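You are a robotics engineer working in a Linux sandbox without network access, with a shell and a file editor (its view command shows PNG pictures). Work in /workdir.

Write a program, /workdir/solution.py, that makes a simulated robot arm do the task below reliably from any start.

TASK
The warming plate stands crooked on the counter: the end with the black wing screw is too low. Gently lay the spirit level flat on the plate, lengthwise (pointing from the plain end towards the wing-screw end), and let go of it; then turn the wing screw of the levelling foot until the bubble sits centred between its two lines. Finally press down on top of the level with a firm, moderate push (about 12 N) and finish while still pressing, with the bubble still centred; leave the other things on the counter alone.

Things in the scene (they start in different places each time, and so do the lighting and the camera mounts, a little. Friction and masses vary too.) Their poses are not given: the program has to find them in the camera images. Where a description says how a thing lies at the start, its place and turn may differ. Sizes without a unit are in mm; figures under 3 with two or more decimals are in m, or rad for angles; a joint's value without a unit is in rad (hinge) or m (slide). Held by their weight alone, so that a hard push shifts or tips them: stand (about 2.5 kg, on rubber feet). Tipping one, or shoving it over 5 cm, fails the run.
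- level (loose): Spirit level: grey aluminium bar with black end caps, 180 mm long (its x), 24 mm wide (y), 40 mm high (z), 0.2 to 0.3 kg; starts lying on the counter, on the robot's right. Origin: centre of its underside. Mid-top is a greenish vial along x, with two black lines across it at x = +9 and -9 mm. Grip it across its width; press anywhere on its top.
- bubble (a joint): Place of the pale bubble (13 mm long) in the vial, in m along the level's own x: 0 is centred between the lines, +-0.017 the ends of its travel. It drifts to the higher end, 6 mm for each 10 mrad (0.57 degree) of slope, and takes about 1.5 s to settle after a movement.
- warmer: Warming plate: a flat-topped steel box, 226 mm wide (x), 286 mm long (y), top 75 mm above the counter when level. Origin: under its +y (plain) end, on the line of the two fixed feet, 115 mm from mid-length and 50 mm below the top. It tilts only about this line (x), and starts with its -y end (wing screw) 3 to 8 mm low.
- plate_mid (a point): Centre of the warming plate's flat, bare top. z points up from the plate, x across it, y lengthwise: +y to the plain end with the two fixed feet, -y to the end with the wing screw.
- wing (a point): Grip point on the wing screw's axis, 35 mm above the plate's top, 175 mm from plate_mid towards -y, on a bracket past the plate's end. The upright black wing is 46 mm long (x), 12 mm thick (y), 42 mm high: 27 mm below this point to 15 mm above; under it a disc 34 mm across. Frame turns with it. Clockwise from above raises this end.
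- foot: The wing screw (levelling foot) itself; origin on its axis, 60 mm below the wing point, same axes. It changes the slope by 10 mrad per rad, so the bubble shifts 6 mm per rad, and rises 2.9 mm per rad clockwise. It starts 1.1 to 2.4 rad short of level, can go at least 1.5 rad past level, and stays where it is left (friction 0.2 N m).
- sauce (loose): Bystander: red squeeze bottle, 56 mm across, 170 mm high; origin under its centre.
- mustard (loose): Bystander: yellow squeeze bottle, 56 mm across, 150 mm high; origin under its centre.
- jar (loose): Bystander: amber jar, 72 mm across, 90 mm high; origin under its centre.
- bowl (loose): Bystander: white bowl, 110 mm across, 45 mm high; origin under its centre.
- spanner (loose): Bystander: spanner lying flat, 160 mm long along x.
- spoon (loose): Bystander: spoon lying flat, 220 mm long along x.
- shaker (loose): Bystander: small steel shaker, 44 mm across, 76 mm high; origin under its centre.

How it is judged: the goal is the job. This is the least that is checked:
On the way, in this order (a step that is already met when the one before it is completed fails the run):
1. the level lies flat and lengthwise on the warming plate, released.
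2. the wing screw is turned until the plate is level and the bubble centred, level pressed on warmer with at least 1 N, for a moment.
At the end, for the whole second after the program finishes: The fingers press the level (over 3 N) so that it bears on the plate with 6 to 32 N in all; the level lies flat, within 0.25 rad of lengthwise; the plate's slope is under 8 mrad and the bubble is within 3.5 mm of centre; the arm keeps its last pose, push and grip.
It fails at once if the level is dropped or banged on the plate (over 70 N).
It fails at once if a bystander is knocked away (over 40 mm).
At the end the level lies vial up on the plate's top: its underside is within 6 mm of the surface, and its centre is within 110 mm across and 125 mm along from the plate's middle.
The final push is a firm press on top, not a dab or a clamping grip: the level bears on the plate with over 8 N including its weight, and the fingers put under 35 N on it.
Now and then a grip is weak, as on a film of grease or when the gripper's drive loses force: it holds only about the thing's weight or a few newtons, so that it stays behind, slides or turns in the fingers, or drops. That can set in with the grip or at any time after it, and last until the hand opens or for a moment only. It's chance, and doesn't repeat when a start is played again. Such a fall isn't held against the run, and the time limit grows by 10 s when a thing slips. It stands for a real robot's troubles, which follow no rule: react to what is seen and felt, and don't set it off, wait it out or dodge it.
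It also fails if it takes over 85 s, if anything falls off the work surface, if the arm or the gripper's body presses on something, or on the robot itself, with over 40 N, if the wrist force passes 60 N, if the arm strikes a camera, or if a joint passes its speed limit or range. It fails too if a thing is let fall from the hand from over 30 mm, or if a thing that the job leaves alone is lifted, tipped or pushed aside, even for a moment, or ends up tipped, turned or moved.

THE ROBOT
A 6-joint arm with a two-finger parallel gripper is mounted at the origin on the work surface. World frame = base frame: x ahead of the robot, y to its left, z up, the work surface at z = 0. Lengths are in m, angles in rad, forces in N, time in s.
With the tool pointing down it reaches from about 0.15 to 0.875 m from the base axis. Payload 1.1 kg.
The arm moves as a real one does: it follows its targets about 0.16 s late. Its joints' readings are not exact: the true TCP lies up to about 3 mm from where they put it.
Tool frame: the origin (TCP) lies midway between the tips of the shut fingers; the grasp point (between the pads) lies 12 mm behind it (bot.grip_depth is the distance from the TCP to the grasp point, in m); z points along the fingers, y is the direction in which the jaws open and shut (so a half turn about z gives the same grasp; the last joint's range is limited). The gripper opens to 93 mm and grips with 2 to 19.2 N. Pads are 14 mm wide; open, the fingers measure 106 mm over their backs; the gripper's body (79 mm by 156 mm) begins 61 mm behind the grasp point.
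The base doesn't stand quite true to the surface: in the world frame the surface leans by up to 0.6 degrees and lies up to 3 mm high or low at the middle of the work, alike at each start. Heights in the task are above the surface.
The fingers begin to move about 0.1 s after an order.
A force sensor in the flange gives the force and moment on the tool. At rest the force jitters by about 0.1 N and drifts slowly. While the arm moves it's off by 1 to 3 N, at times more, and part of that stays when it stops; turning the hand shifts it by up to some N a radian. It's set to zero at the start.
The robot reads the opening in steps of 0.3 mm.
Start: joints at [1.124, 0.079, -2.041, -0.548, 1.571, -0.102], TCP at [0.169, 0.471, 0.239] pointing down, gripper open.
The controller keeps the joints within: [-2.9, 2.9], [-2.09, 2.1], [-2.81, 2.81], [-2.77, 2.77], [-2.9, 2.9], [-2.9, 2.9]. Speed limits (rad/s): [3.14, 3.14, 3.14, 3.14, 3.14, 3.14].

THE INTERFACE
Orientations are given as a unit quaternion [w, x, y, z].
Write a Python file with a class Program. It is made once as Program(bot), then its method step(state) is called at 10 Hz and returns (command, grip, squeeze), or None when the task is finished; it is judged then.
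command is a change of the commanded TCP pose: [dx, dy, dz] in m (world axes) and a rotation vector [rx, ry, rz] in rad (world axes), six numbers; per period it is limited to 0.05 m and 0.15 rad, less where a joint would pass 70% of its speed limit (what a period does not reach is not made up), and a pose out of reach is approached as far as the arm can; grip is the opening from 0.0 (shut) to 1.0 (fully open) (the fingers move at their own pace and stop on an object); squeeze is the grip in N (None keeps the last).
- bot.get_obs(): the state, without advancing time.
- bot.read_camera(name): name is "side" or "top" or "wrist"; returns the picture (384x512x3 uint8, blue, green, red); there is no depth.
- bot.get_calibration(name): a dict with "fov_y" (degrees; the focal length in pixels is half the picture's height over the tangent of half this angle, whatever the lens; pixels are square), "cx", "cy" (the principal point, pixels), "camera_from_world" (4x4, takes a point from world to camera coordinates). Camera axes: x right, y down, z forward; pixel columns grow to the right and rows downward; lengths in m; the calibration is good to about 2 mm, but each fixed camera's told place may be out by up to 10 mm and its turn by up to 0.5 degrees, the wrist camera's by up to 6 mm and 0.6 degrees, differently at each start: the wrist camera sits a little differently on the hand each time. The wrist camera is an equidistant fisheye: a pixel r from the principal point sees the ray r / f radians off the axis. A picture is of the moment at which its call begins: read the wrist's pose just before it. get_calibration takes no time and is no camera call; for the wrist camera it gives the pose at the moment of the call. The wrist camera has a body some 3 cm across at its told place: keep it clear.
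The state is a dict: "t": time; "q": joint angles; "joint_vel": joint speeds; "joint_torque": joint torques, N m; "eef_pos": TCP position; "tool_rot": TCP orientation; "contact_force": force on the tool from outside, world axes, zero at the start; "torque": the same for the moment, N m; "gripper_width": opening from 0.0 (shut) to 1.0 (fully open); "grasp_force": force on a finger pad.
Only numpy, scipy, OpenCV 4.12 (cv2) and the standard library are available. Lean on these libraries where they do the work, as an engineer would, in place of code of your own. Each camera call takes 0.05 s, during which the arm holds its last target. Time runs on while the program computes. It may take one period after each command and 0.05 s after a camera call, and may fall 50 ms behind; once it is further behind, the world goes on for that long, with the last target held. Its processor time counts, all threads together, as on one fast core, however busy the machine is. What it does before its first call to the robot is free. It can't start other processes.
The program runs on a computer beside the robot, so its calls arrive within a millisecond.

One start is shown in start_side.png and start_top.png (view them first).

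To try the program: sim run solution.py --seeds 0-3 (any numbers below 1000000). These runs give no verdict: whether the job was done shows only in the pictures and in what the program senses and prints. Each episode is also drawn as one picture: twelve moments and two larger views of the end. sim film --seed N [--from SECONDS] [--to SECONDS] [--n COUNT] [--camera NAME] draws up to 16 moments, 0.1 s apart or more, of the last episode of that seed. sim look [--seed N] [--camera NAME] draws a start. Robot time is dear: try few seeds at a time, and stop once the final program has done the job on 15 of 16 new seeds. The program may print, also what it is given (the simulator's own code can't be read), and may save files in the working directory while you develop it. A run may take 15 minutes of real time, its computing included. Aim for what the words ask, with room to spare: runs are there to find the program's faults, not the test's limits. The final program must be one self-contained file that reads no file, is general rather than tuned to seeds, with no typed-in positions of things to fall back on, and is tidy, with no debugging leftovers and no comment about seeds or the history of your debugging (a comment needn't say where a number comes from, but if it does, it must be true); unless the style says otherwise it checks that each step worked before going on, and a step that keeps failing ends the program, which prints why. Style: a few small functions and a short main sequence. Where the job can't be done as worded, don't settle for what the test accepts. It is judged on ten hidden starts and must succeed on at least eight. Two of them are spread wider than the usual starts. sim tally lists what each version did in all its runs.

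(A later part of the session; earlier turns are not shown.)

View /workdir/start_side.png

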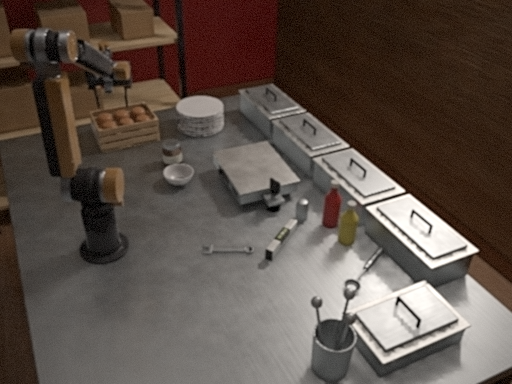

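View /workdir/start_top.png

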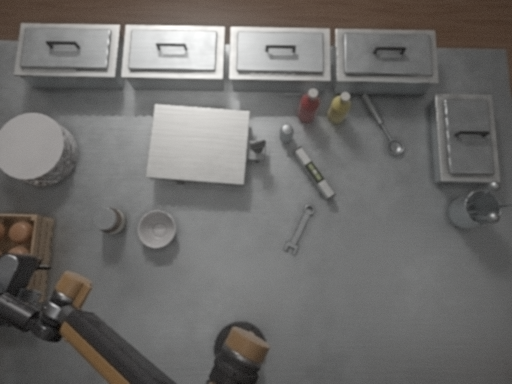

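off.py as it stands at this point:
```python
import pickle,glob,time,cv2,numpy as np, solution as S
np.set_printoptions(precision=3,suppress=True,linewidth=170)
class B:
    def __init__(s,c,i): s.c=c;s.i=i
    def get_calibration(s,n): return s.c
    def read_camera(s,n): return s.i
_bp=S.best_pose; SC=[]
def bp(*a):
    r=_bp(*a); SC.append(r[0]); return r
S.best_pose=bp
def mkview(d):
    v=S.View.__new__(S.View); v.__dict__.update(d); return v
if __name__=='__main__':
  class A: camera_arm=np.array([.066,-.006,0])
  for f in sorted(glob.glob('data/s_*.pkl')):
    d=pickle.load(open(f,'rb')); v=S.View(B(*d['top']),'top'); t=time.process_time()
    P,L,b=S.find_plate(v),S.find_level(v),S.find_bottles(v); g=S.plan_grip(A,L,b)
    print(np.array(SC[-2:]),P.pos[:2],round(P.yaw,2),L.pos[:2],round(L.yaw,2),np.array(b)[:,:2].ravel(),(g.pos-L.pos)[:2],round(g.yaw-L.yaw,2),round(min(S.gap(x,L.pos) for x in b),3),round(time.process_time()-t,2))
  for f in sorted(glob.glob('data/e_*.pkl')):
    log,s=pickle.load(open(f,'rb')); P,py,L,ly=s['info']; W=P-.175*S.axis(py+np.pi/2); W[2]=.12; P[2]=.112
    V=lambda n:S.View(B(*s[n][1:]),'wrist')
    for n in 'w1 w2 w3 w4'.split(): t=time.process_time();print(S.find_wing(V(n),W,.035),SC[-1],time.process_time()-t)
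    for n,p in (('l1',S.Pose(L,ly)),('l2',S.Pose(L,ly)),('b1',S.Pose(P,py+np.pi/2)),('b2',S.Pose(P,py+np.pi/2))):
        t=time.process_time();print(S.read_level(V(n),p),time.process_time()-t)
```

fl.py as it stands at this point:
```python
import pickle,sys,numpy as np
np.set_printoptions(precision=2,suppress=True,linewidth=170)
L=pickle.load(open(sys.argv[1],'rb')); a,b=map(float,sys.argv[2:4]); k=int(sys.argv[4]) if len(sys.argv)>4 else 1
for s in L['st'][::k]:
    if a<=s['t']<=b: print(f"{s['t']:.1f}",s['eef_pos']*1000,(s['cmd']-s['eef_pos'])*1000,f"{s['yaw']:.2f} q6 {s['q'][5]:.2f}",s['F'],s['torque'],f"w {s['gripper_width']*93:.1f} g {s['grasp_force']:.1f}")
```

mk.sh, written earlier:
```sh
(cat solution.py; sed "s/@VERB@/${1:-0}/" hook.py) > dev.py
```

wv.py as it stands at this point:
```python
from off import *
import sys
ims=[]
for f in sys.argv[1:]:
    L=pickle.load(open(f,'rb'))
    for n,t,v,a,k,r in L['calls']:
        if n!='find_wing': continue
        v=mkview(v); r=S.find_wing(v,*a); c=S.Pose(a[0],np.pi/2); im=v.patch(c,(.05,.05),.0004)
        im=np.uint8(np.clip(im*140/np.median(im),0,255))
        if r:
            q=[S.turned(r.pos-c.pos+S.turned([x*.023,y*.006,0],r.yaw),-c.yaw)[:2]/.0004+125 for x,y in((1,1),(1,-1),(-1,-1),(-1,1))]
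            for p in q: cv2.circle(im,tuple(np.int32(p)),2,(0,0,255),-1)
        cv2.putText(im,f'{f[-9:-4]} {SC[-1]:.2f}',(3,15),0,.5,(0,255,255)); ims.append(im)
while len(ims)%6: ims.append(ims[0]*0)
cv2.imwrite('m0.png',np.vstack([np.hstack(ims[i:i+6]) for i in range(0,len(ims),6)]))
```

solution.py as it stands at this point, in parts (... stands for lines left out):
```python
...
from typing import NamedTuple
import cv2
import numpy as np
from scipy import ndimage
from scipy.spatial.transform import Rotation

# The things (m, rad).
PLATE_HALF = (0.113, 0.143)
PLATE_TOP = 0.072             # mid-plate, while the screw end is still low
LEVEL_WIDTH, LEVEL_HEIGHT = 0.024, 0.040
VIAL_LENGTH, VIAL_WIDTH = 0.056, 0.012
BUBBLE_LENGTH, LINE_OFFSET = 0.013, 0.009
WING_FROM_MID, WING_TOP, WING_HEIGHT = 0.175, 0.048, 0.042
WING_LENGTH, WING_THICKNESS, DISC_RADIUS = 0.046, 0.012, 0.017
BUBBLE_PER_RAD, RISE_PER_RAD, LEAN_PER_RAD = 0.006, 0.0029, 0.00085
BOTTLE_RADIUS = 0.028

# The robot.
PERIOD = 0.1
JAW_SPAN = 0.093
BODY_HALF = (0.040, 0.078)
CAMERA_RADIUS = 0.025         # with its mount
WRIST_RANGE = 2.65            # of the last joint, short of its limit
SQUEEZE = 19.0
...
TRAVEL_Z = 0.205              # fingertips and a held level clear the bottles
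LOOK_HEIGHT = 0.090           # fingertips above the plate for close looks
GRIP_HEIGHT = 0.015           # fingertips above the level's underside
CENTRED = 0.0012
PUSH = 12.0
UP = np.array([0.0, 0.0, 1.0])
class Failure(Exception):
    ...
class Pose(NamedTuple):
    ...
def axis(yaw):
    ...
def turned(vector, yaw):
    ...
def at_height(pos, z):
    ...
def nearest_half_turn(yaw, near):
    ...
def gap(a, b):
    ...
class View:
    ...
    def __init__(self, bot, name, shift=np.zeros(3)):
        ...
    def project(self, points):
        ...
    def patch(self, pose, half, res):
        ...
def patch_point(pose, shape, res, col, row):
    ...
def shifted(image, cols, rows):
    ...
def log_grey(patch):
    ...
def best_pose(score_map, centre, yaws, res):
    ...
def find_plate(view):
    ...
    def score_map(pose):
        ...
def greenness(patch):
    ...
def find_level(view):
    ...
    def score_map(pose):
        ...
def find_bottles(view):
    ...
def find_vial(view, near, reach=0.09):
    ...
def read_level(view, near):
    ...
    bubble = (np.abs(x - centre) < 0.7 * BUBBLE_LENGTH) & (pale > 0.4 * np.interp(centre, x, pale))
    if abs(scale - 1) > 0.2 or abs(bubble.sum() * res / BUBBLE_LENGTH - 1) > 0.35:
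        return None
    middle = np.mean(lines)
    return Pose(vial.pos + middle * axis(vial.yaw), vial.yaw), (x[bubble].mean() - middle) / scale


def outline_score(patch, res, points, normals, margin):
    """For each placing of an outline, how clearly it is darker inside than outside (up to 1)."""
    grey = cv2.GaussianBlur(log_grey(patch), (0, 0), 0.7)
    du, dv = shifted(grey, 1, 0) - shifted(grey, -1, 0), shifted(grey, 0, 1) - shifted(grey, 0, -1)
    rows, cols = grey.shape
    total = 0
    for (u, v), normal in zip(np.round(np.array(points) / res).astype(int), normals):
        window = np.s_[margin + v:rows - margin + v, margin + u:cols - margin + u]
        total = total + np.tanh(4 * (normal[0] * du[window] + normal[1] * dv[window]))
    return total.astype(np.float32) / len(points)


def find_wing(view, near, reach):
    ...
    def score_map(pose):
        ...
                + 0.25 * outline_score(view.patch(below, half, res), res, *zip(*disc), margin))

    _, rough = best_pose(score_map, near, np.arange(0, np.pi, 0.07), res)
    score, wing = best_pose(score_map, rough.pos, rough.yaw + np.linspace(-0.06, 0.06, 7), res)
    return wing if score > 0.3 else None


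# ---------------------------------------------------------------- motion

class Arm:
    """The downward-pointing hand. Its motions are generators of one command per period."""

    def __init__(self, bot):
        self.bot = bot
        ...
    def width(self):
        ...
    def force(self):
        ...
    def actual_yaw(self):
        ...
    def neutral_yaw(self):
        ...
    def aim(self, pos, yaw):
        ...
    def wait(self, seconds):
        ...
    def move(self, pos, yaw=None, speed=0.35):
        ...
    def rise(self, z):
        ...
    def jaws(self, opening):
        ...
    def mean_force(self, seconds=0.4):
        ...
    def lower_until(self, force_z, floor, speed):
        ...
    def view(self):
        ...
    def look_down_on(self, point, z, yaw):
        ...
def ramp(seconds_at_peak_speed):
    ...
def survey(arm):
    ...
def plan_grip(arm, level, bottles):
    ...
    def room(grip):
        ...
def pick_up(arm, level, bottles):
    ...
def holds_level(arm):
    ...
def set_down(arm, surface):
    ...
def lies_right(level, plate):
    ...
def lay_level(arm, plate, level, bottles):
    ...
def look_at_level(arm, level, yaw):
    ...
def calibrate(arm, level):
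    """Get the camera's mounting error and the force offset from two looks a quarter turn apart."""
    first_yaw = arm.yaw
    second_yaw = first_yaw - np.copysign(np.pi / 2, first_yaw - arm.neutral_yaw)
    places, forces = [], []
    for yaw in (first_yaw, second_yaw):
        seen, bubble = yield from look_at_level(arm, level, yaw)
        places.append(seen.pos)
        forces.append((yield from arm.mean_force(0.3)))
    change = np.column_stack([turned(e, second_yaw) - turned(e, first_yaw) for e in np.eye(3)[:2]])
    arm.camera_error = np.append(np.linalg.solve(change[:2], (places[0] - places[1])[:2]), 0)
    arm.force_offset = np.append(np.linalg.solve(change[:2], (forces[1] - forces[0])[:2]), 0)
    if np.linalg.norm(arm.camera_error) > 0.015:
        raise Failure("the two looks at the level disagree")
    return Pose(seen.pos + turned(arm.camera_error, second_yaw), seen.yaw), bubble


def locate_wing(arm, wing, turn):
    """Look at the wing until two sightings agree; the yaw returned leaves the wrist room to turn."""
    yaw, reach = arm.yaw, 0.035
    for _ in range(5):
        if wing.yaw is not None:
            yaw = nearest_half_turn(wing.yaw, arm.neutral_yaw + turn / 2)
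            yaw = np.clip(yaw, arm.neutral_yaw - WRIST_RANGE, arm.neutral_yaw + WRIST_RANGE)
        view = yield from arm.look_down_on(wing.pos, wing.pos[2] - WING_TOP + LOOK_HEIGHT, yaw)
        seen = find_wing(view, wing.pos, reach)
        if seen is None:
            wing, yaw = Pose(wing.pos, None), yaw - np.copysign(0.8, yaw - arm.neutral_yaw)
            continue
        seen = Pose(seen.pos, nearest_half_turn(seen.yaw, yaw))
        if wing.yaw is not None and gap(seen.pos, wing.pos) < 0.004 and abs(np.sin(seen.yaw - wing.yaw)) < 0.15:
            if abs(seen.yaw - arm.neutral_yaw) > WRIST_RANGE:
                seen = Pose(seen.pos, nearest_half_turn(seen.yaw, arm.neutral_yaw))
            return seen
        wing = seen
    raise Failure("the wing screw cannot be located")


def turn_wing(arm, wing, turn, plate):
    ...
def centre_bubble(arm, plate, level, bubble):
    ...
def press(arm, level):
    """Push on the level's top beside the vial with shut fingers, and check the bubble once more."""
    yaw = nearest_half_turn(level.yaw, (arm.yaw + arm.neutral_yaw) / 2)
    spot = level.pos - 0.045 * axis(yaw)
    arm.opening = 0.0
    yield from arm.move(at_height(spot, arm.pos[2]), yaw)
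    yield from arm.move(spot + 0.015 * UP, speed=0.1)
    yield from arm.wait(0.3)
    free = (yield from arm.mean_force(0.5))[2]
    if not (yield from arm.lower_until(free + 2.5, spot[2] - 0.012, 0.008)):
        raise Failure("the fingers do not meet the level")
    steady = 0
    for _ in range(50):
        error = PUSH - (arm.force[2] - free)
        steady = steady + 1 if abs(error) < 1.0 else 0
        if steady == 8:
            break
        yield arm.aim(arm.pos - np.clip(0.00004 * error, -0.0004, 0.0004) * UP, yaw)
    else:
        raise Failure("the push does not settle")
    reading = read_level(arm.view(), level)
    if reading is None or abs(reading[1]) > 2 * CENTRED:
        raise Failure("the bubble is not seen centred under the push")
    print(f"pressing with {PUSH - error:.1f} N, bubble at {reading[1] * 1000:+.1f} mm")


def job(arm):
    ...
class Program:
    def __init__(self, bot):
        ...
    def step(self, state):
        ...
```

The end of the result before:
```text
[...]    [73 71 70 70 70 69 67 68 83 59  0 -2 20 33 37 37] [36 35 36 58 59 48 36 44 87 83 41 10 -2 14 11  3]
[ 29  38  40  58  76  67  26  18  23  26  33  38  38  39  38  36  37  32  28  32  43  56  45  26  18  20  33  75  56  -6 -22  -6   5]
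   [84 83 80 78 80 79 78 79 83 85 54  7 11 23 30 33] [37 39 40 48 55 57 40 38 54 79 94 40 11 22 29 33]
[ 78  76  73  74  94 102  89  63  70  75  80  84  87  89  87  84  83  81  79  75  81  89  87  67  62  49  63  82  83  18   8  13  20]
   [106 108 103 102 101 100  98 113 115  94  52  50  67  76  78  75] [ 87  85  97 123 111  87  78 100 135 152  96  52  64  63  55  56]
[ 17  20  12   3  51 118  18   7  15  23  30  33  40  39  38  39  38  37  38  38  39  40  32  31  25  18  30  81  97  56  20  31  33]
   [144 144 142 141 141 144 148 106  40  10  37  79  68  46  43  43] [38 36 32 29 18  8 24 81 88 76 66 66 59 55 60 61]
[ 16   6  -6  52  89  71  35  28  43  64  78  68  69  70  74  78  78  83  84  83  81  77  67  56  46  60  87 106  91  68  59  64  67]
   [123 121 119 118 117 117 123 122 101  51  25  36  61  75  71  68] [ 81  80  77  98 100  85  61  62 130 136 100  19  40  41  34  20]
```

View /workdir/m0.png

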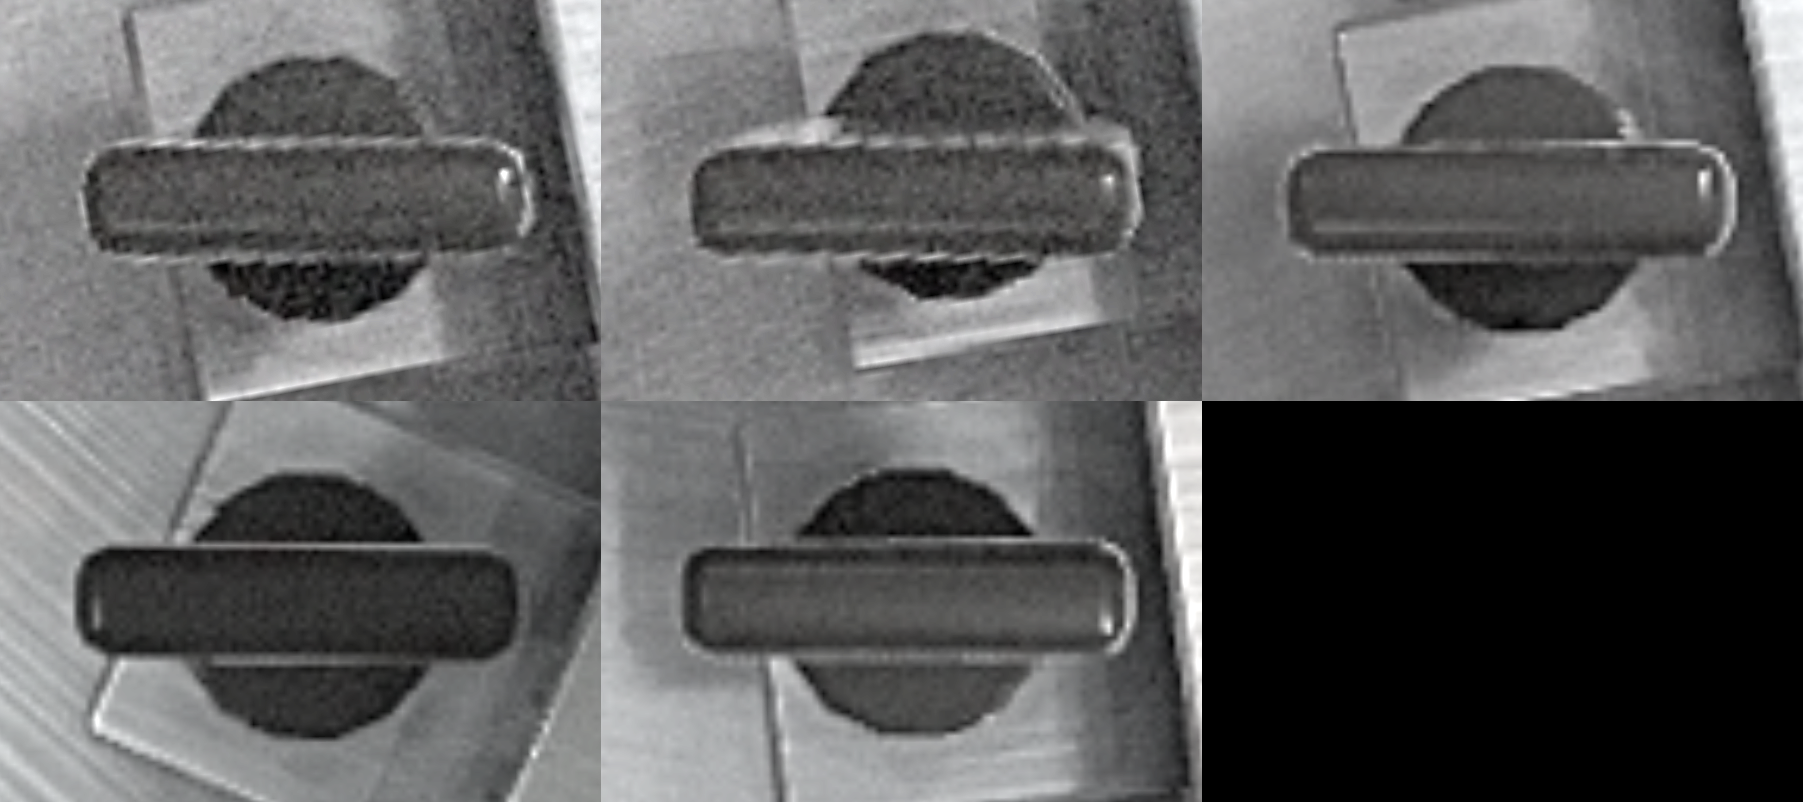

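```bash
cd /workdir; python3 - <<'E'
s=open('solution.py').read()
a=s.index("def outline_score"); b=s.index("# ---------------------------------------------------------------- motion")
s=s[:a]+'''def outline_score(patch, res, parts, margin):
    """For each placing of an outline, how clearly all its parts are darker inside than outside.

    A part is a list of (point, outward normal). Each part adds up to 1.
    """
    grey = cv2.GaussianBlur(log_grey(patch), (0, 0), 0.7)
    du, dv = shifted(grey, 1, 0) - shifted(grey, -1, 0), shifted(grey, 0, 1) - shifted(grey, 0, -1)
    rows, cols = grey.shape

    def contrast(point, normal):
        u, v = np.round(np.divide(point, res)).astype(int)
        window = np.s_[margin + v:rows - margin + v, margin + u:cols - margin + u]
        return np.tanh(4 * (float(normal[0]) * du[window] + float(normal[1]) * dv[window]))

    return sum(np.sqrt(np.maximum(np.mean([contrast(*edge) for edge in part], axis=0), 0)) for part in parts)


def find_wing(view, near):
    """Pose of the wing's top from the outlines of that top and of the disc below, or None."""
    res, margin = 0.0006, 40
    half = (0.032 + margin * res,) * 2
    sides = [[((u, s * WING_FACE[1]), (0, s)) for u in np.linspace(-0.018, 0.018, 13)] for s in (-1, 1)]
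    ends = [[((s * WING_FACE[0], v), (s, 0)) for v in np.linspace(-0.003, 0.003, 4)] for s in (-1, 1)]
    rays = np.array([axis(angle)[:2] for angle in np.linspace(0.7, np.pi - 0.7, 9)])
    arcs = [list(zip(s * DISC_RADIUS * rays, s * rays)) for s in (-1, 1)]

    def score_map(pose):
        below = Pose(pose.pos - DISC_DEPTH * UP, pose.yaw)
        return (outline_score(view.patch(pose, half, res), res, sides + ends, margin)
                + outline_score(view.patch(below, half, res), res, arcs, margin)) / 6

    _, rough = best_pose(score_map, near, np.arange(0, np.pi, 0.07), res)
    score, wing = best_pose(score_map, rough.pos, rough.yaw + np.linspace(-0.06, 0.06, 7), res)
    return wing if score > 0.55 else None


'''+s[b:]
s=s.replace('''WING_FROM_MID, WING_TOP, WING_HEIGHT = 0.175, 0.048, 0.042
WING_LENGTH, WING_THICKNESS, DISC_RADIUS = 0.046, 0.012, 0.017
''','''WING_FROM_MID, WING_TOP, WING_THICKNESS = 0.175, 0.048, 0.012
WING_FACE = (0.022, 0.0054)   # half sizes of the dark top inside its rounded, shiny rim
DISC_RADIUS, DISC_DEPTH = 0.0168, 0.046
''')
s=s.replace("yaw, reach = arm.yaw, 0.035","yaw = arm.yaw").replace("find_wing(view, wing.pos, reach)","find_wing(view, wing.pos)")
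s=s.replace('''    free = (yield from arm.mean_force(0.5))[2]
    if not (yield from arm.lower_until(free + 2.5''','''    free = yield from arm.mean_force(0.5)
    if not (yield from arm.lower_until(free[2] + 2.5''')
s=s.replace('''        error = PUSH - (arm.force[2] - free)
        steady = steady + 1 if abs(error) < 1.0 else 0
''','''        excess = arm.force - free - PUSH * UP
        steady = steady + 1 if abs(excess[2]) < 1.0 and np.hypot(*excess[:2]) < 2.0 else 0
''').replace('''arm.pos - np.clip(0.00004 * error, -0.0004, 0.0004) * UP, yaw)''','''arm.pos + np.clip(excess * (0.00012, 0.00012, 0.00005), -0.0004, 0.0004), yaw)''').replace("PUSH - error:","PUSH + excess[2]:")
open('solution.py','w').write(s)
E
sed -i 's/S.find_wing(v,\*a)/S.find_wing(v,a[0])/' wv.py; sed -i 's/,W,.035)/,W)/' off.py; python3 off.py | tail -16 | grep -v '^(' ; python3 wv.py data/r_*.pkl; sh mk.sh 0;  sim run dev.py --seeds 1-6
```

View /workdir/m0.png

```text
Pose(pos=array([0.43 , 0.026, 0.12 ]), yaw=np.float64(1.4000000000000001)) 0.9108552932739258 0.2122238250000006
Pose(pos=array([0.427, 0.03 , 0.12 ]), yaw=np.float64(1.4000000000000001)) 0.8023902773857117 0.205753348
Pose(pos=array([0.432, 0.035, 0.12 ]), yaw=np.float64(1.3800000000000001)) 0.8445056080818176 0.20387104500000142
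Pose(pos=array([0.431, 0.035, 0.12 ]), yaw=np.float64(1.4000000000000001)) 0.9302816987037659 0.20710751899999913
Pose(pos=array([ 0.605, -0.012,  0.12 ]), yaw=np.float64(2.2600000000000002)) 0.7366459369659424 0.20678209899999977
Pose(pos=array([ 0.604, -0.007,  0.12 ]), yaw=np.float64(2.24)) 0.7810190320014954 0.20470355600000012
Pose(pos=array([ 0.609, -0.006,  0.12 ]), yaw=np.float64(2.24)) 0.61358642578125 0.20197298299999922
Pose(pos=array([ 0.61 , -0.004,  0.12 ]), yaw=np.float64(2.1)) 0.7252933979034424 0.19944929000000045
seed 1: ran (48.74 s, 1.04 s of it while the program computed)
  peaks (forces smoothed over 0.04 s; joint_speed as a share of its limit): {'wrist_N': 14.05, 'joint_speed': 0.48}
  printed:
    5.2-8.1 pick_up  
    15.0-19.2 set_down  
    0.0-19.9 lay_level  
    19.9-24.3 calibrate  [ 0.0035 -0.0046  0.    ]
    24.3-28.5 locate_wing  
    28.5-36.1 turn_wing  
    bubble at +0.5 mm
    pressing with 12.9 N, bubble at +0.4 mm
    37.7-47.4 press  
    /workdir/data/r_1799221318.42.pkl
seed 2: ran (42.93 s, 1.02 s of it while the program computed)
  peaks (forces smoothed over 0.04 s; joint_speed as a share of its limit): {'wrist_N': 12.95, 'joint_speed': 0.47}
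  printed:
    5.0-7.8 pick_up  
    13.7-17.2 set_down  
    0.0-17.9 lay_level  
    17.9-22.3 calibrate  [0.0055 0.0012 0.    ]
    22.3-26.1 locate_wing  
    26.1-33.2 turn_wing  
    bubble at +0.1 mm
    pressing with 12.2 N, bubble at +0.0 mm
    34.8-41.6 press  
    /workdir/data/r_1799221316.25.pkl
seed 3: ran (42.45 s, 1.05 s of it while the program computed)
  peaks (forces smoothed over 0.04 s; joint_speed as a share of its limit): {'wrist_N': 12.74, 'joint_speed': 0.46}
  printed:
    4.3-7.2 pick_up  
    12.7-16.8 set_down  
    0.0-17.5 lay_level  
    17.5-21.9 calibrate  [ 0.0005 -0.0002  0.    ]
    21.9-25.2 locate_wing  
    25.2-31.7 turn_wing  
    bubble at +0.2 mm
    pressing with 12.4 N, bubble at +0.2 mm
    33.4-41.1 press  
    /workdir/data/r_1799221315.28.pkl
seed 4: ran (45.67 s, 1.02 s of it while the program computed)
  peaks (forces smoothed over 0.04 s; joint_speed as a share of its limit): {'wrist_N': 13.34, 'joint_speed': 0.46}
  printed:
    4.7-7.6 pick_up  
    14.3-18.4 set_down  
    0.0-19.1 lay_level  
    19.1-23.5 calibrate  [-0.0005 -0.0006  0.    ]
    23.5-26.7 locate_wing  
    26.7-32.9 turn_wing  
    bubble at +0.2 mm
    stopped: the push does not settle
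    /workdir/data/r_1799221317.39.pkl
seed 5: ran (49.98 s, 1.07 s of it while the program computed)
  peaks (forces smoothed over 0.04 s; joint_speed as a share of its limit): {'wrist_N': 13.88, 'joint_speed': 0.48}
  printed:
    5.2-8.0 pick_up  
    14.8-19.0 set_down  
    0.0-19.7 lay_level  
    19.7-24.4 calibrate  [-0.0034  0.0017  0.    ]
    24.4-29.2 locate_wing  
    29.2-37.2 turn_wing  
    bubble at +0.6 mm
    stopped: the push does not settle
    /workdir/data/r_1799221340.06.pkl
seed 6: ran (21.1 s, 0.55 s of it while the program computed)
  peaks (forces smoothed over 0.04 s; joint_speed as a share of its limit): {'wrist_N': 1.59, 'joint_speed': 0.41}
  printed:
    4.9-7.8 pick_up  
    14.2-19.1 set_down  
    stopped: not laid
    /workdir/data/r_1799221330.66.pkl
seed 1 drawn, picture: /workdir/pics/film_35_1.png
seed 2 drawn, picture: /workdir/pics/film_35_2.png
seed 3 drawn, picture: /workdir/pics/film_35_3.png
seed 4 drawn, picture: /workdir/pics/film_35_4.png
seed 5 drawn, picture: /workdir/pics/film_35_5.png
seed 6 drawn, picture: /workdir/pics/film_35_6.png
6 run
```

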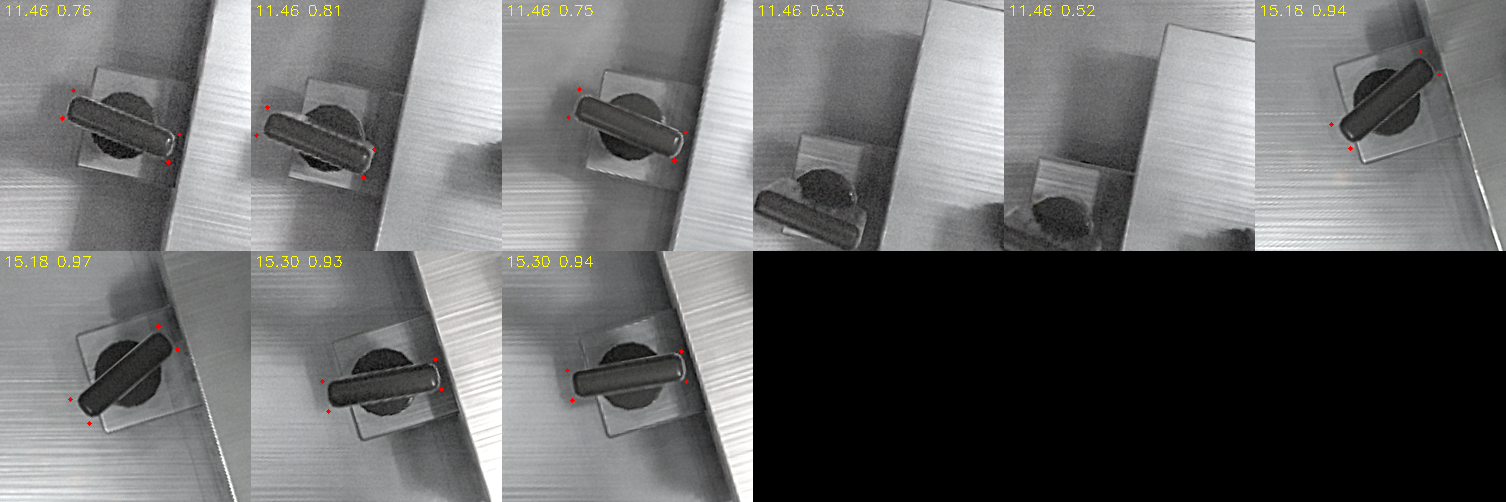

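```bash
cd /workdir; python3 fl.py data/r_1799221317.39.pkl 38.5 43 1;echo; python3 fl.py data/r_1799221330.66.pkl 7 12 1
```

View /workdir/pics/film_35_6.png

```text
38.6 [567.9  161.74 121.89] [ 0.25 -0.48 -2.09] 1.73 q6 -1.54 [4.57 3.   0.06] [-0.05 -0.08  0.01] w 0.5 g 0.0
38.7 [567.93 161.75 121.14] [ 0.22 -0.48 -2.14] 1.73 q6 -1.54 [4.48 3.09 0.3 ] [-0.06 -0.07  0.01] w 0.5 g 0.0
38.8 [567.91 161.76 120.31] [ 0.24 -0.5  -2.11] 1.73 q6 -1.54 [ 4.39  3.82 -0.31] [-0.04 -0.07  0.01] w 0.5 g 0.0
38.9 [567.91 161.77 119.51] [ 0.23 -0.5  -2.11] 1.73 q6 -1.54 [ 3.62  3.45 -0.39] [-0.05 -0.06  0.  ] w 0.5 g 0.0
39.0 [567.89 161.77 118.68] [ 0.25 -0.51 -2.08] 1.73 q6 -1.54 [ 4.12  3.34 -0.39] [-0.04 -0.06  0.  ] w 0.5 g 0.0
39.1 [567.89 161.78 117.91] [ 0.25 -0.51 -2.11] 1.73 q6 -1.54 [ 4.13  3.38 -0.06] [-0.05 -0.07  0.01] w 0.5 g 0.0
39.2 [567.9  161.76 117.11] [ 0.24 -0.5  -2.11] 1.73 q6 -1.54 [4.69 3.56 0.22] [-0.04 -0.08  0.  ] w 0.5 g 0.0
39.3 [567.91 161.78 116.3 ] [ 0.24 -0.51 -2.1 ] 1.73 q6 -1.54 [4.26 3.61 0.22] [-0.05 -0.07  0.  ] w 0.5 g 0.0
39.4 [568.13 161.82 115.83] [-0.13 -0.59 -2.03] 1.73 q6 -1.54 [3.24 3.01 2.96] [-0.09  0.14  0.01] w 0.5 g 1.5
39.5 [568.57 161.89 115.79] [-0.78 -0.69 -2.32] 1.73 q6 -1.54 [2.64 3.21 4.91] [-0.11  0.21  0.01] w 0.5 g 2.5
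39.6 [568.87 161.95 115.77] [-1.32 -0.81 -2.57] 1.73 q6 -1.54 [2.47 2.83 6.05] [-0.12  0.27  0.02] w 0.5 g 3.1
39.7 [569.05 161.96 115.78] [-1.77 -0.84 -2.8 ] 1.73 q6 -1.54 [2.22 3.16 6.97] [-0.12  0.3   0.01] w 0.5 g 3.5
39.8 [569.03 161.98 115.74] [-2.   -0.88 -2.95] 1.73 q6 -1.54 [2.35 3.14 7.87] [-0.14  0.32  0.02] w 0.5 g 3.9
39.9 [569.05 161.99 115.75] [-2.3  -0.94 -3.11] 1.73 q6 -1.54 [2.04 2.99 8.44] [-0.14  0.34  0.02] w 0.5 g 4.3
40.0 [569.03 161.98 115.71] [-2.58 -0.96 -3.17] 1.73 q6 -1.54 [1.92 3.15 9.3 ] [-0.13  0.35  0.02] w 0.5 g 4.7
40.1 [569.05 161.99 115.72] [-2.91 -1.   -3.25] 1.73 q6 -1.54 [ 1.84  3.1  10.27] [-0.15  0.36  0.02] w 0.5 g 5.2
40.2 [569.03 161.98 115.69] [-3.17 -1.01 -3.25] 1.73 q6 -1.54 [ 2.17  3.17 11.  ] [-0.14  0.34  0.02] w 0.5 g 5.6
40.3 [569.04 161.97 115.69] [-3.44 -1.03 -3.21] 1.73 q6 -1.54 [ 2.19  3.17 12.07] [-0.14  0.31  0.02] w 0.5 g 6.0
40.4 [569.03 161.99 115.69] [-3.69 -1.12 -3.16] 1.73 q6 -1.54 [ 2.23  2.73 12.49] [-0.12  0.27  0.03] w 0.5 g 6.3
40.5 [568.96 161.99 115.72] [-3.63 -1.13 -3.24] 1.73 q6 -1.54 [ 4.45  3.26 10.57] [-0.04 -0.12  0.03] w 0.5 g 5.3
40.6 [568.93 161.97 115.76] [-3.4  -1.08 -3.36] 1.73 q6 -1.54 [5.98 3.69 9.71] [ 0.   -0.37  0.02] w 0.5 g 4.8
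40.7 [568.89 161.96 115.73] [-3.15 -1.03 -3.42] 1.73 q6 -1.54 [6.21 3.65 9.76] [ 0.01 -0.41  0.03] w 0.5 g 4.7
40.8 [568.88 161.97 115.72] [-2.92 -1.01 -3.5 ] 1.73 q6 -1.54 [6.24 3.65 9.59] [ 0.02 -0.4   0.02] w 0.5 g 4.7
40.9 [568.91 161.95 115.75] [-2.75 -0.96 -3.64] 1.73 q6 -1.54 [6.15 3.61 9.54] [ 0.02 -0.4   0.02] w 0.5 g 4.7
41.0 [568.87 161.96 115.7 ] [-2.51 -0.93 -3.68] 1.73 q6 -1.54 [6.1  3.71 9.58] [ 0.02 -0.4   0.02] w 0.5 g 4.7
41.1 [568.89 161.97 115.73] [-2.3  -0.89 -3.81] 1.73 q6 -1.54 [6.33 3.74 9.5 ] [ 0.02 -0.4   0.02] w 0.5 g 4.7
41.2 [568.9  161.96 115.74] [-2.13 -0.84 -3.95] 1.73 q6 -1.54 [5.93 3.75 8.91] [ 0.01 -0.36  0.03] w 0.5 g 4.5
41.3 [568.95 161.97 115.71] [-2.13 -0.88 -4.  ] 1.73 q6 -1.54 [4.83 3.08 9.94] [-0.04 -0.15  0.02] w 0.5 g 4.9
41.4 [569.01 161.98 115.69] [-2.38 -0.95 -3.98] 1.73 q6 -1.54 [ 2.88  2.85 11.43] [-0.12  0.21  0.02] w 0.5 g 5.7
41.5 [569.04 161.98 115.71] [-2.66 -1.03 -3.96] 1.73 q6 -1.54 [ 2.34  2.73 12.12] [-0.14  0.32  0.02] w 0.5 g 6.0
41.6 [569.03 161.99 115.68] [-2.9  -1.12 -3.91] 1.73 q6 -1.54 [ 2.3   2.66 11.99] [-0.15  0.31  0.02] w 0.5 g 6.0
41.7 [569.01 161.97 115.66] [-3.16 -1.19 -3.86] 1.73 q6 -1.54 [ 2.17  2.67 12.14] [-0.15  0.31  0.02] w 0.5 g 6.0
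41.8 [569.04 161.98 115.69] [-3.46 -1.27 -3.85] 1.73 q6 -1.54 [ 2.08  2.77 12.18] [-0.14  0.32  0.02] w 0.5 g 6.0
41.9 [569.04 161.99 115.7 ] [-3.69 -1.37 -3.79] 1.73 q6 -1.54 [ 2.55  2.63 12.76] [-0.13  0.27  0.02] w 0.5 g 6.2
42.0 [569.01 161.98 115.67] [-3.87 -1.41 -3.67] 1.73 q6 -1.54 [ 2.66  2.87 13.39] [-0.13  0.23  0.02] w 0.5 g 6.5
42.1 [568.97 161.98 115.67] [-3.92 -1.43 -3.62] 1.73 q6 -1.54 [ 3.76  3.2  12.43] [-0.09  0.02  0.02] w 0.5 g 6.2
42.2 [568.93 161.96 115.7 ] [-3.75 -1.38 -3.67] 1.73 q6 -1.54 [ 5.43  3.7  11.12] [-0.01 -0.29  0.02] w 0.5 g 5.4
42.3 [568.89 161.95 115.7 ] [-3.52 -1.34 -3.72] 1.73 q6 -1.54 [ 6.02  3.56 10.41] [ 0.01 -0.4   0.02] w 0.5 g 5.2
42.4 [568.9  161.96 115.72] [-3.34 -1.33 -3.78] 1.73 q6 -1.54 [ 5.95  3.53 10.7 ] [ 0.02 -0.4   0.02] w 0.5 g 5.2
42.5 [568.89 161.97 115.71] [-3.15 -1.3  -3.83] 1.73 q6 -1.54 [ 6.01  3.69 10.6 ] [ 0.01 -0.41  0.02] w 0.5 g 5.2
42.6 [568.9  161.96 115.72] [-2.95 -1.24 -3.87] 1.73 q6 -1.54 [ 6.11  3.74 10.61] [ 0.01 -0.41  0.02] w 0.5 g 5.2
42.7 [568.89 161.96 115.71] [-2.75 -1.21 -3.9 ] 1.73 q6 -1.54 [ 6.06  3.71 10.73] [ 0.01 -0.41  0.02] w 0.5 g 5.2
42.8 [568.9  161.96 115.71] [-2.55 -1.16 -3.95] 1.73 q6 -1.54 [ 6.18  3.74 10.55] [ 0.01 -0.4   0.02] w 0.5 g 5.2
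42.9 [568.92 161.94 115.73] [-2.39 -1.15 -4.04] 1.73 q6 -1.54 [5.9  3.34 9.95] [-0.01 -0.33  0.02] w 0.5 g 4.8
43.0 [568.92 161.98 115.74] [-2.25 -1.14 -4.17] 1.73 q6 -1.54 [5.66 3.73 9.13] [-0.01 -0.29  0.02] w 0.5 g 4.6

7.0 [ 496.75 -366.45   15.69] [ 0.58 -0.44 -0.69] -0.25 q6 -0.47 [ 2.74 -7.2   0.31] [-0.24 -0.08  0.27] w 57.9 g 0.0
7.2 [ 496.9  -366.55   14.87] [ 0.44 -0.34  0.13] -0.25 q6 -0.47 [ 3.11 -7.75  0.38] [-0.25 -0.08  0.28] w 57.9 g 0.0
7.2 [ 497.22 -366.87   15.07] [ 0.12 -0.01 -0.07] -0.25 q6 -0.47 [ 3.1  -7.68  0.3 ] [-0.25 -0.09  0.29] w 57.9 g 0.0
7.3 [ 497.33 -366.97   15.12] [ 0.    0.09 -0.12] -0.25 q6 -0.47 [ 2.89 -7.57  0.48] [-0.25 -0.08  0.29] w 39.8 g 0.0
7.5 [ 497.35 -367.08   15.11] [-0.02  0.2  -0.11] -0.25 q6 -0.47 [ 3.03 -7.26  1.08] [-0.13 -0.08  0.29] w 23.8 g 19.0
7.5 [ 497.35 -367.1    15.13] [-0.01  0.22 -0.13] -0.25 q6 -0.47 [ 3.04 -7.37  1.14] [-0.13 -0.03  0.29] w 23.8 g 19.0
7.7 [ 497.37 -367.1    15.13] [-0.03  0.22 -0.13] -0.25 q6 -0.47 [ 3.09 -7.46  1.01] [-0.19 -0.07  0.31] w 23.8 g 7.1
7.8 [ 497.4  -367.09   14.99] [-0.07  0.21  2.09] -0.25 q6 -0.47 [ 3.51 -7.35  1.04] [-0.17 -0.1   0.31] w 23.8 g 5.7
7.8 [ 497.41 -367.11   14.97] [-0.07  0.23  8.25] -0.25 q6 -0.47 [ 3.42 -7.16  0.88] [-0.16 -0.12  0.31] w 23.8 g 5.7
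8.0 [ 497.06 -366.86   14.96] [ 0.28 -0.02 18.18] -0.25 q6 -0.47 [ 3.47 -8.04 -0.25] [-0.28 -0.12  0.29] w 23.8 g 5.7
8.1 [ 497.02 -366.75   18.77] [ 0.32 -0.13 27.66] -0.25 q6 -0.47 [ 3.32 -7.56 -1.32] [-0.17 -0.12  0.28] w 23.8 g 5.7
8.2 [ 497.42 -367.04   27.62] [-0.09  0.16 34.88] -0.25 q6 -0.47 [ 2.92 -7.16 -0.48] [-0.12 -0.13  0.28] w 23.8 g 5.7
8.2 [ 497.53 -367.12   39.78] [-0.2   0.23 40.87] -0.25 q6 -0.47 [ 4.29 -6.76 -2.59] [-0.13 -0.15  0.3 ] w 23.5 g 5.6
8.3 [ 497.42 -367.07   54.66] [-0.08  0.19 45.41] -0.25 q6 -0.47 [ 3.45 -8.24  0.51] [-0.23 -0.12  0.29] w 3.5 g 0.0
8.4 [ 497.   -366.69   71.21] [ 0.33 -0.19 48.72] -0.25 q6 -0.47 [ 2.93 -7.13 -0.27] [-0.23 -0.1   0.29] w 0.5 g 0.0
8.6 [ 497.07 -366.78   89.86] [ 0.26 -0.11 49.49] -0.25 q6 -0.47 [ 2.98 -7.58  0.62] [-0.22 -0.1   0.28] w 0.5 g 0.0
8.7 [ 497.15 -366.85  109.44] [ 0.18 -0.04 48.06] -0.25 q6 -0.47 [ 3.63 -7.61  0.77] [-0.23 -0.11  0.28] w 0.5 g 0.0
8.8 [ 497.21 -366.89  129.06] [ 0.13  0.01 44.51] -0.25 q6 -0.47 [ 2.97 -7.61  0.68] [-0.22 -0.11  0.29] w 0.5 g 0.0
8.8 [ 497.24 -366.93  147.84] [ 0.1   0.04 39.02] -0.25 q6 -0.47 [ 2.83 -8.02  0.8 ] [-0.24 -0.09  0.29] w 0.5 g 0.0
8.9 [ 497.24 -366.91  164.96] [ 0.1   0.03 31.83] -0.25 q6 -0.47 [ 2.49 -6.54  0.32] [-0.21 -0.1   0.27] w 0.5 g 0.0
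9.1 [ 497.22 -366.9   179.69] [ 0.11  0.02 23.24] -0.25 q6 -0.47 [ 3.44 -8.1   0.36] [-0.22 -0.11  0.29] w 0.5 g 0.0
9.2 [ 497.21 -366.91  191.37] [ 0.12  0.03 13.63] -0.25 q6 -0.47 [ 2.72 -7.38  0.74] [-0.24 -0.09  0.28] w 0.5 g 0.0
9.2 [ 497.3  -366.97  199.29] [0.04 0.08 5.71] -0.26 q6 -0.47 [ 3.24 -8.27  0.31] [-0.25 -0.1   0.3 ] w 0.5 g 0.0
9.3 [ 497.31 -366.96  203.22] [0.03 0.08 1.78] -0.31 q6 -0.47 [ 3.86 -7.8  -0.41] [-0.23 -0.11  0.3 ] w 0.5 g 0.0
9.4 [ 497.23 -366.91  204.23] [0.1  0.03 0.77] -0.39 q6 -0.46 [ 3.5  -7.97 -0.4 ] [-0.25 -0.12  0.32] w 0.5 g 0.0
9.6 [ 497.16 -366.83  204.26] [ 0.17 -0.05  0.74] -0.48 q6 -0.42 [ 3.28 -7.62  0.19] [-0.25 -0.11  0.31] w 0.5 g 0.0
9.7 [ 497.15 -366.84  204.25] [ 0.18 -0.04  0.75] -0.60 q6 -0.36 [ 3.57 -7.88 -0.37] [-0.25 -0.12  0.32] w 0.5 g 0.0
9.8 [ 497.12 -366.87  204.26] [ 0.22 -0.01  0.74] -0.72 q6 -0.28 [ 2.76 -9.43 -0.22] [-0.27 -0.11  0.34] w 0.5 g 0.0
9.8 [ 497.09 -366.92  204.25] [0.24 0.03 0.75] -0.86 q6 -0.18 [ 2.05 -9.   -0.45] [-0.28 -0.09  0.34] w 0.5 g 0.0
9.9 [ 497.06 -366.96  204.26] [0.28 0.08 0.74] -0.98 q6 -0.06 [  1.77 -10.31  -0.88] [-0.3  -0.08  0.37] w 0.5 g 0.0
10.1 [ 497.01 -367.    204.24] [0.32 0.12 0.76] -1.10 q6 0.07 [  1.61 -10.1    0.63] [-0.31 -0.04  0.35] w 0.5 g 0.0
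10.2 [ 496.95 -367.05  204.24] [0.39 0.16 0.76] -1.19 q6 0.20 [  1.56 -11.09   0.74] [-0.35 -0.03  0.39] w 0.5 g 0.0
10.2 [ 496.87 -367.06  204.2 ] [0.47 0.17 0.8 ] -1.27 q6 0.31 [  0.56 -11.44   0.16] [-0.36 -0.03  0.4 ] w 0.5 g 0.0
10.3 [ 496.9  -367.16  204.31] [0.44 0.27 0.69] -1.32 q6 0.42 [ -0.86 -11.17  -0.54] [-0.36  0.01  0.41] w 0.5 g 0.0
10.4 [ 496.9  -367.18  204.37] [0.43 0.3  0.63] -1.33 q6 0.50 [ -0.84 -11.31  -0.33] [-0.37  0.02  0.4 ] w 0.5 g 0.0
10.6 [ 496.98 -367.08  204.39] [0.28 1.65 0.61] -1.33 q6 0.56 [ -0.9  -11.55   0.07] [-0.38  0.03  0.41] w 0.5 g 0.0
10.7 [ 497.02 -367.05  204.39] [0.   5.97 0.61] -1.33 q6 0.60 [ -1.59 -12.54   0.14] [-0.37  0.06  0.42] w 0.5 g 0.0
10.8 [ 497.4  -366.44  205.  ] [-0.76 12.58  0.  ] -1.33 q6 0.61 [ -2.02 -12.82   0.12] [-0.39  0.05  0.43] w 0.5 g 0.0
10.8 [ 497.32 -363.41  205.23] [-1.23 19.54 -0.23] -1.33 q6 0.62 [ -1.17 -12.64   0.5 ] [-0.39  0.04  0.42] w 0.5 g 0.0
10.9 [ 496.9  -357.37  205.02] [-1.5  26.19 -0.02] -1.33 q6 0.62 [ -2.3  -12.68   0.25] [-0.4   0.06  0.43] w 0.5 g 0.0
11.1 [ 496.41 -348.62  204.95] [-1.83 32.69  0.05] -1.33 q6 0.64 [ -2.12 -12.35   0.39] [-0.39  0.04  0.42] w 0.5 g 0.0
11.2 [ 495.82 -337.19  204.95] [-2.2  38.93  0.05] -1.33 q6 0.65 [ -0.28 -11.9    0.25] [-0.38  0.04  0.4 ] w 0.5 g 0.0
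11.2 [ 495.13 -323.19  204.98] [-2.58 44.86  0.02] -1.33 q6 0.67 [ -1.29 -12.57  -0.08] [-0.38  0.04  0.4 ] w 0.5 g 0.0
11.3 [ 494.28 -306.74  204.99] [-2.92 50.39  0.01] -1.33 q6 0.69 [ -1.29 -12.02   0.2 ] [-0.39  0.04  0.43] w 0.5 g 0.0
11.4 [ 493.34 -287.96  205.04] [-3.27 55.45 -0.04] -1.33 q6 0.71 [ -1.55 -11.97   0.43] [-0.37  0.05  0.41] w 0.5 g 0.0
11.6 [ 492.27 -267.1   205.08] [-3.57 60.03 -0.08] -1.33 q6 0.74 [ -1.42 -12.22   0.85] [-0.38  0.04  0.42] w 0.5 g 0.0
11.7 [ 491.08 -244.3   205.11] [-3.83 64.05 -0.11] -1.33 q6 0.78 [ -1.09 -13.15   0.22] [-0.38  0.05  0.42] w 0.5 g 0.0
11.8 [ 489.78 -219.77  205.17] [-4.04 67.46 -0.17] -1.33 q6 0.81 [ -0.4  -12.77   0.61] [-0.39  0.04  0.42] w 0.5 g 0.0
11.8 [ 488.42 -193.73  205.21] [-4.23 70.21 -0.21] -1.33 q6 0.86 [  0.04 -12.63   0.94] [-0.38  0.04  0.41] w 0.5 g 0.0
11.9 [ 486.97 -166.44  205.23] [-4.37 72.26 -0.23] -1.33 q6 0.90 [ -1.78 -13.55  -0.08] [-0.38  0.05  0.42] w 0.5 g 0.0
```

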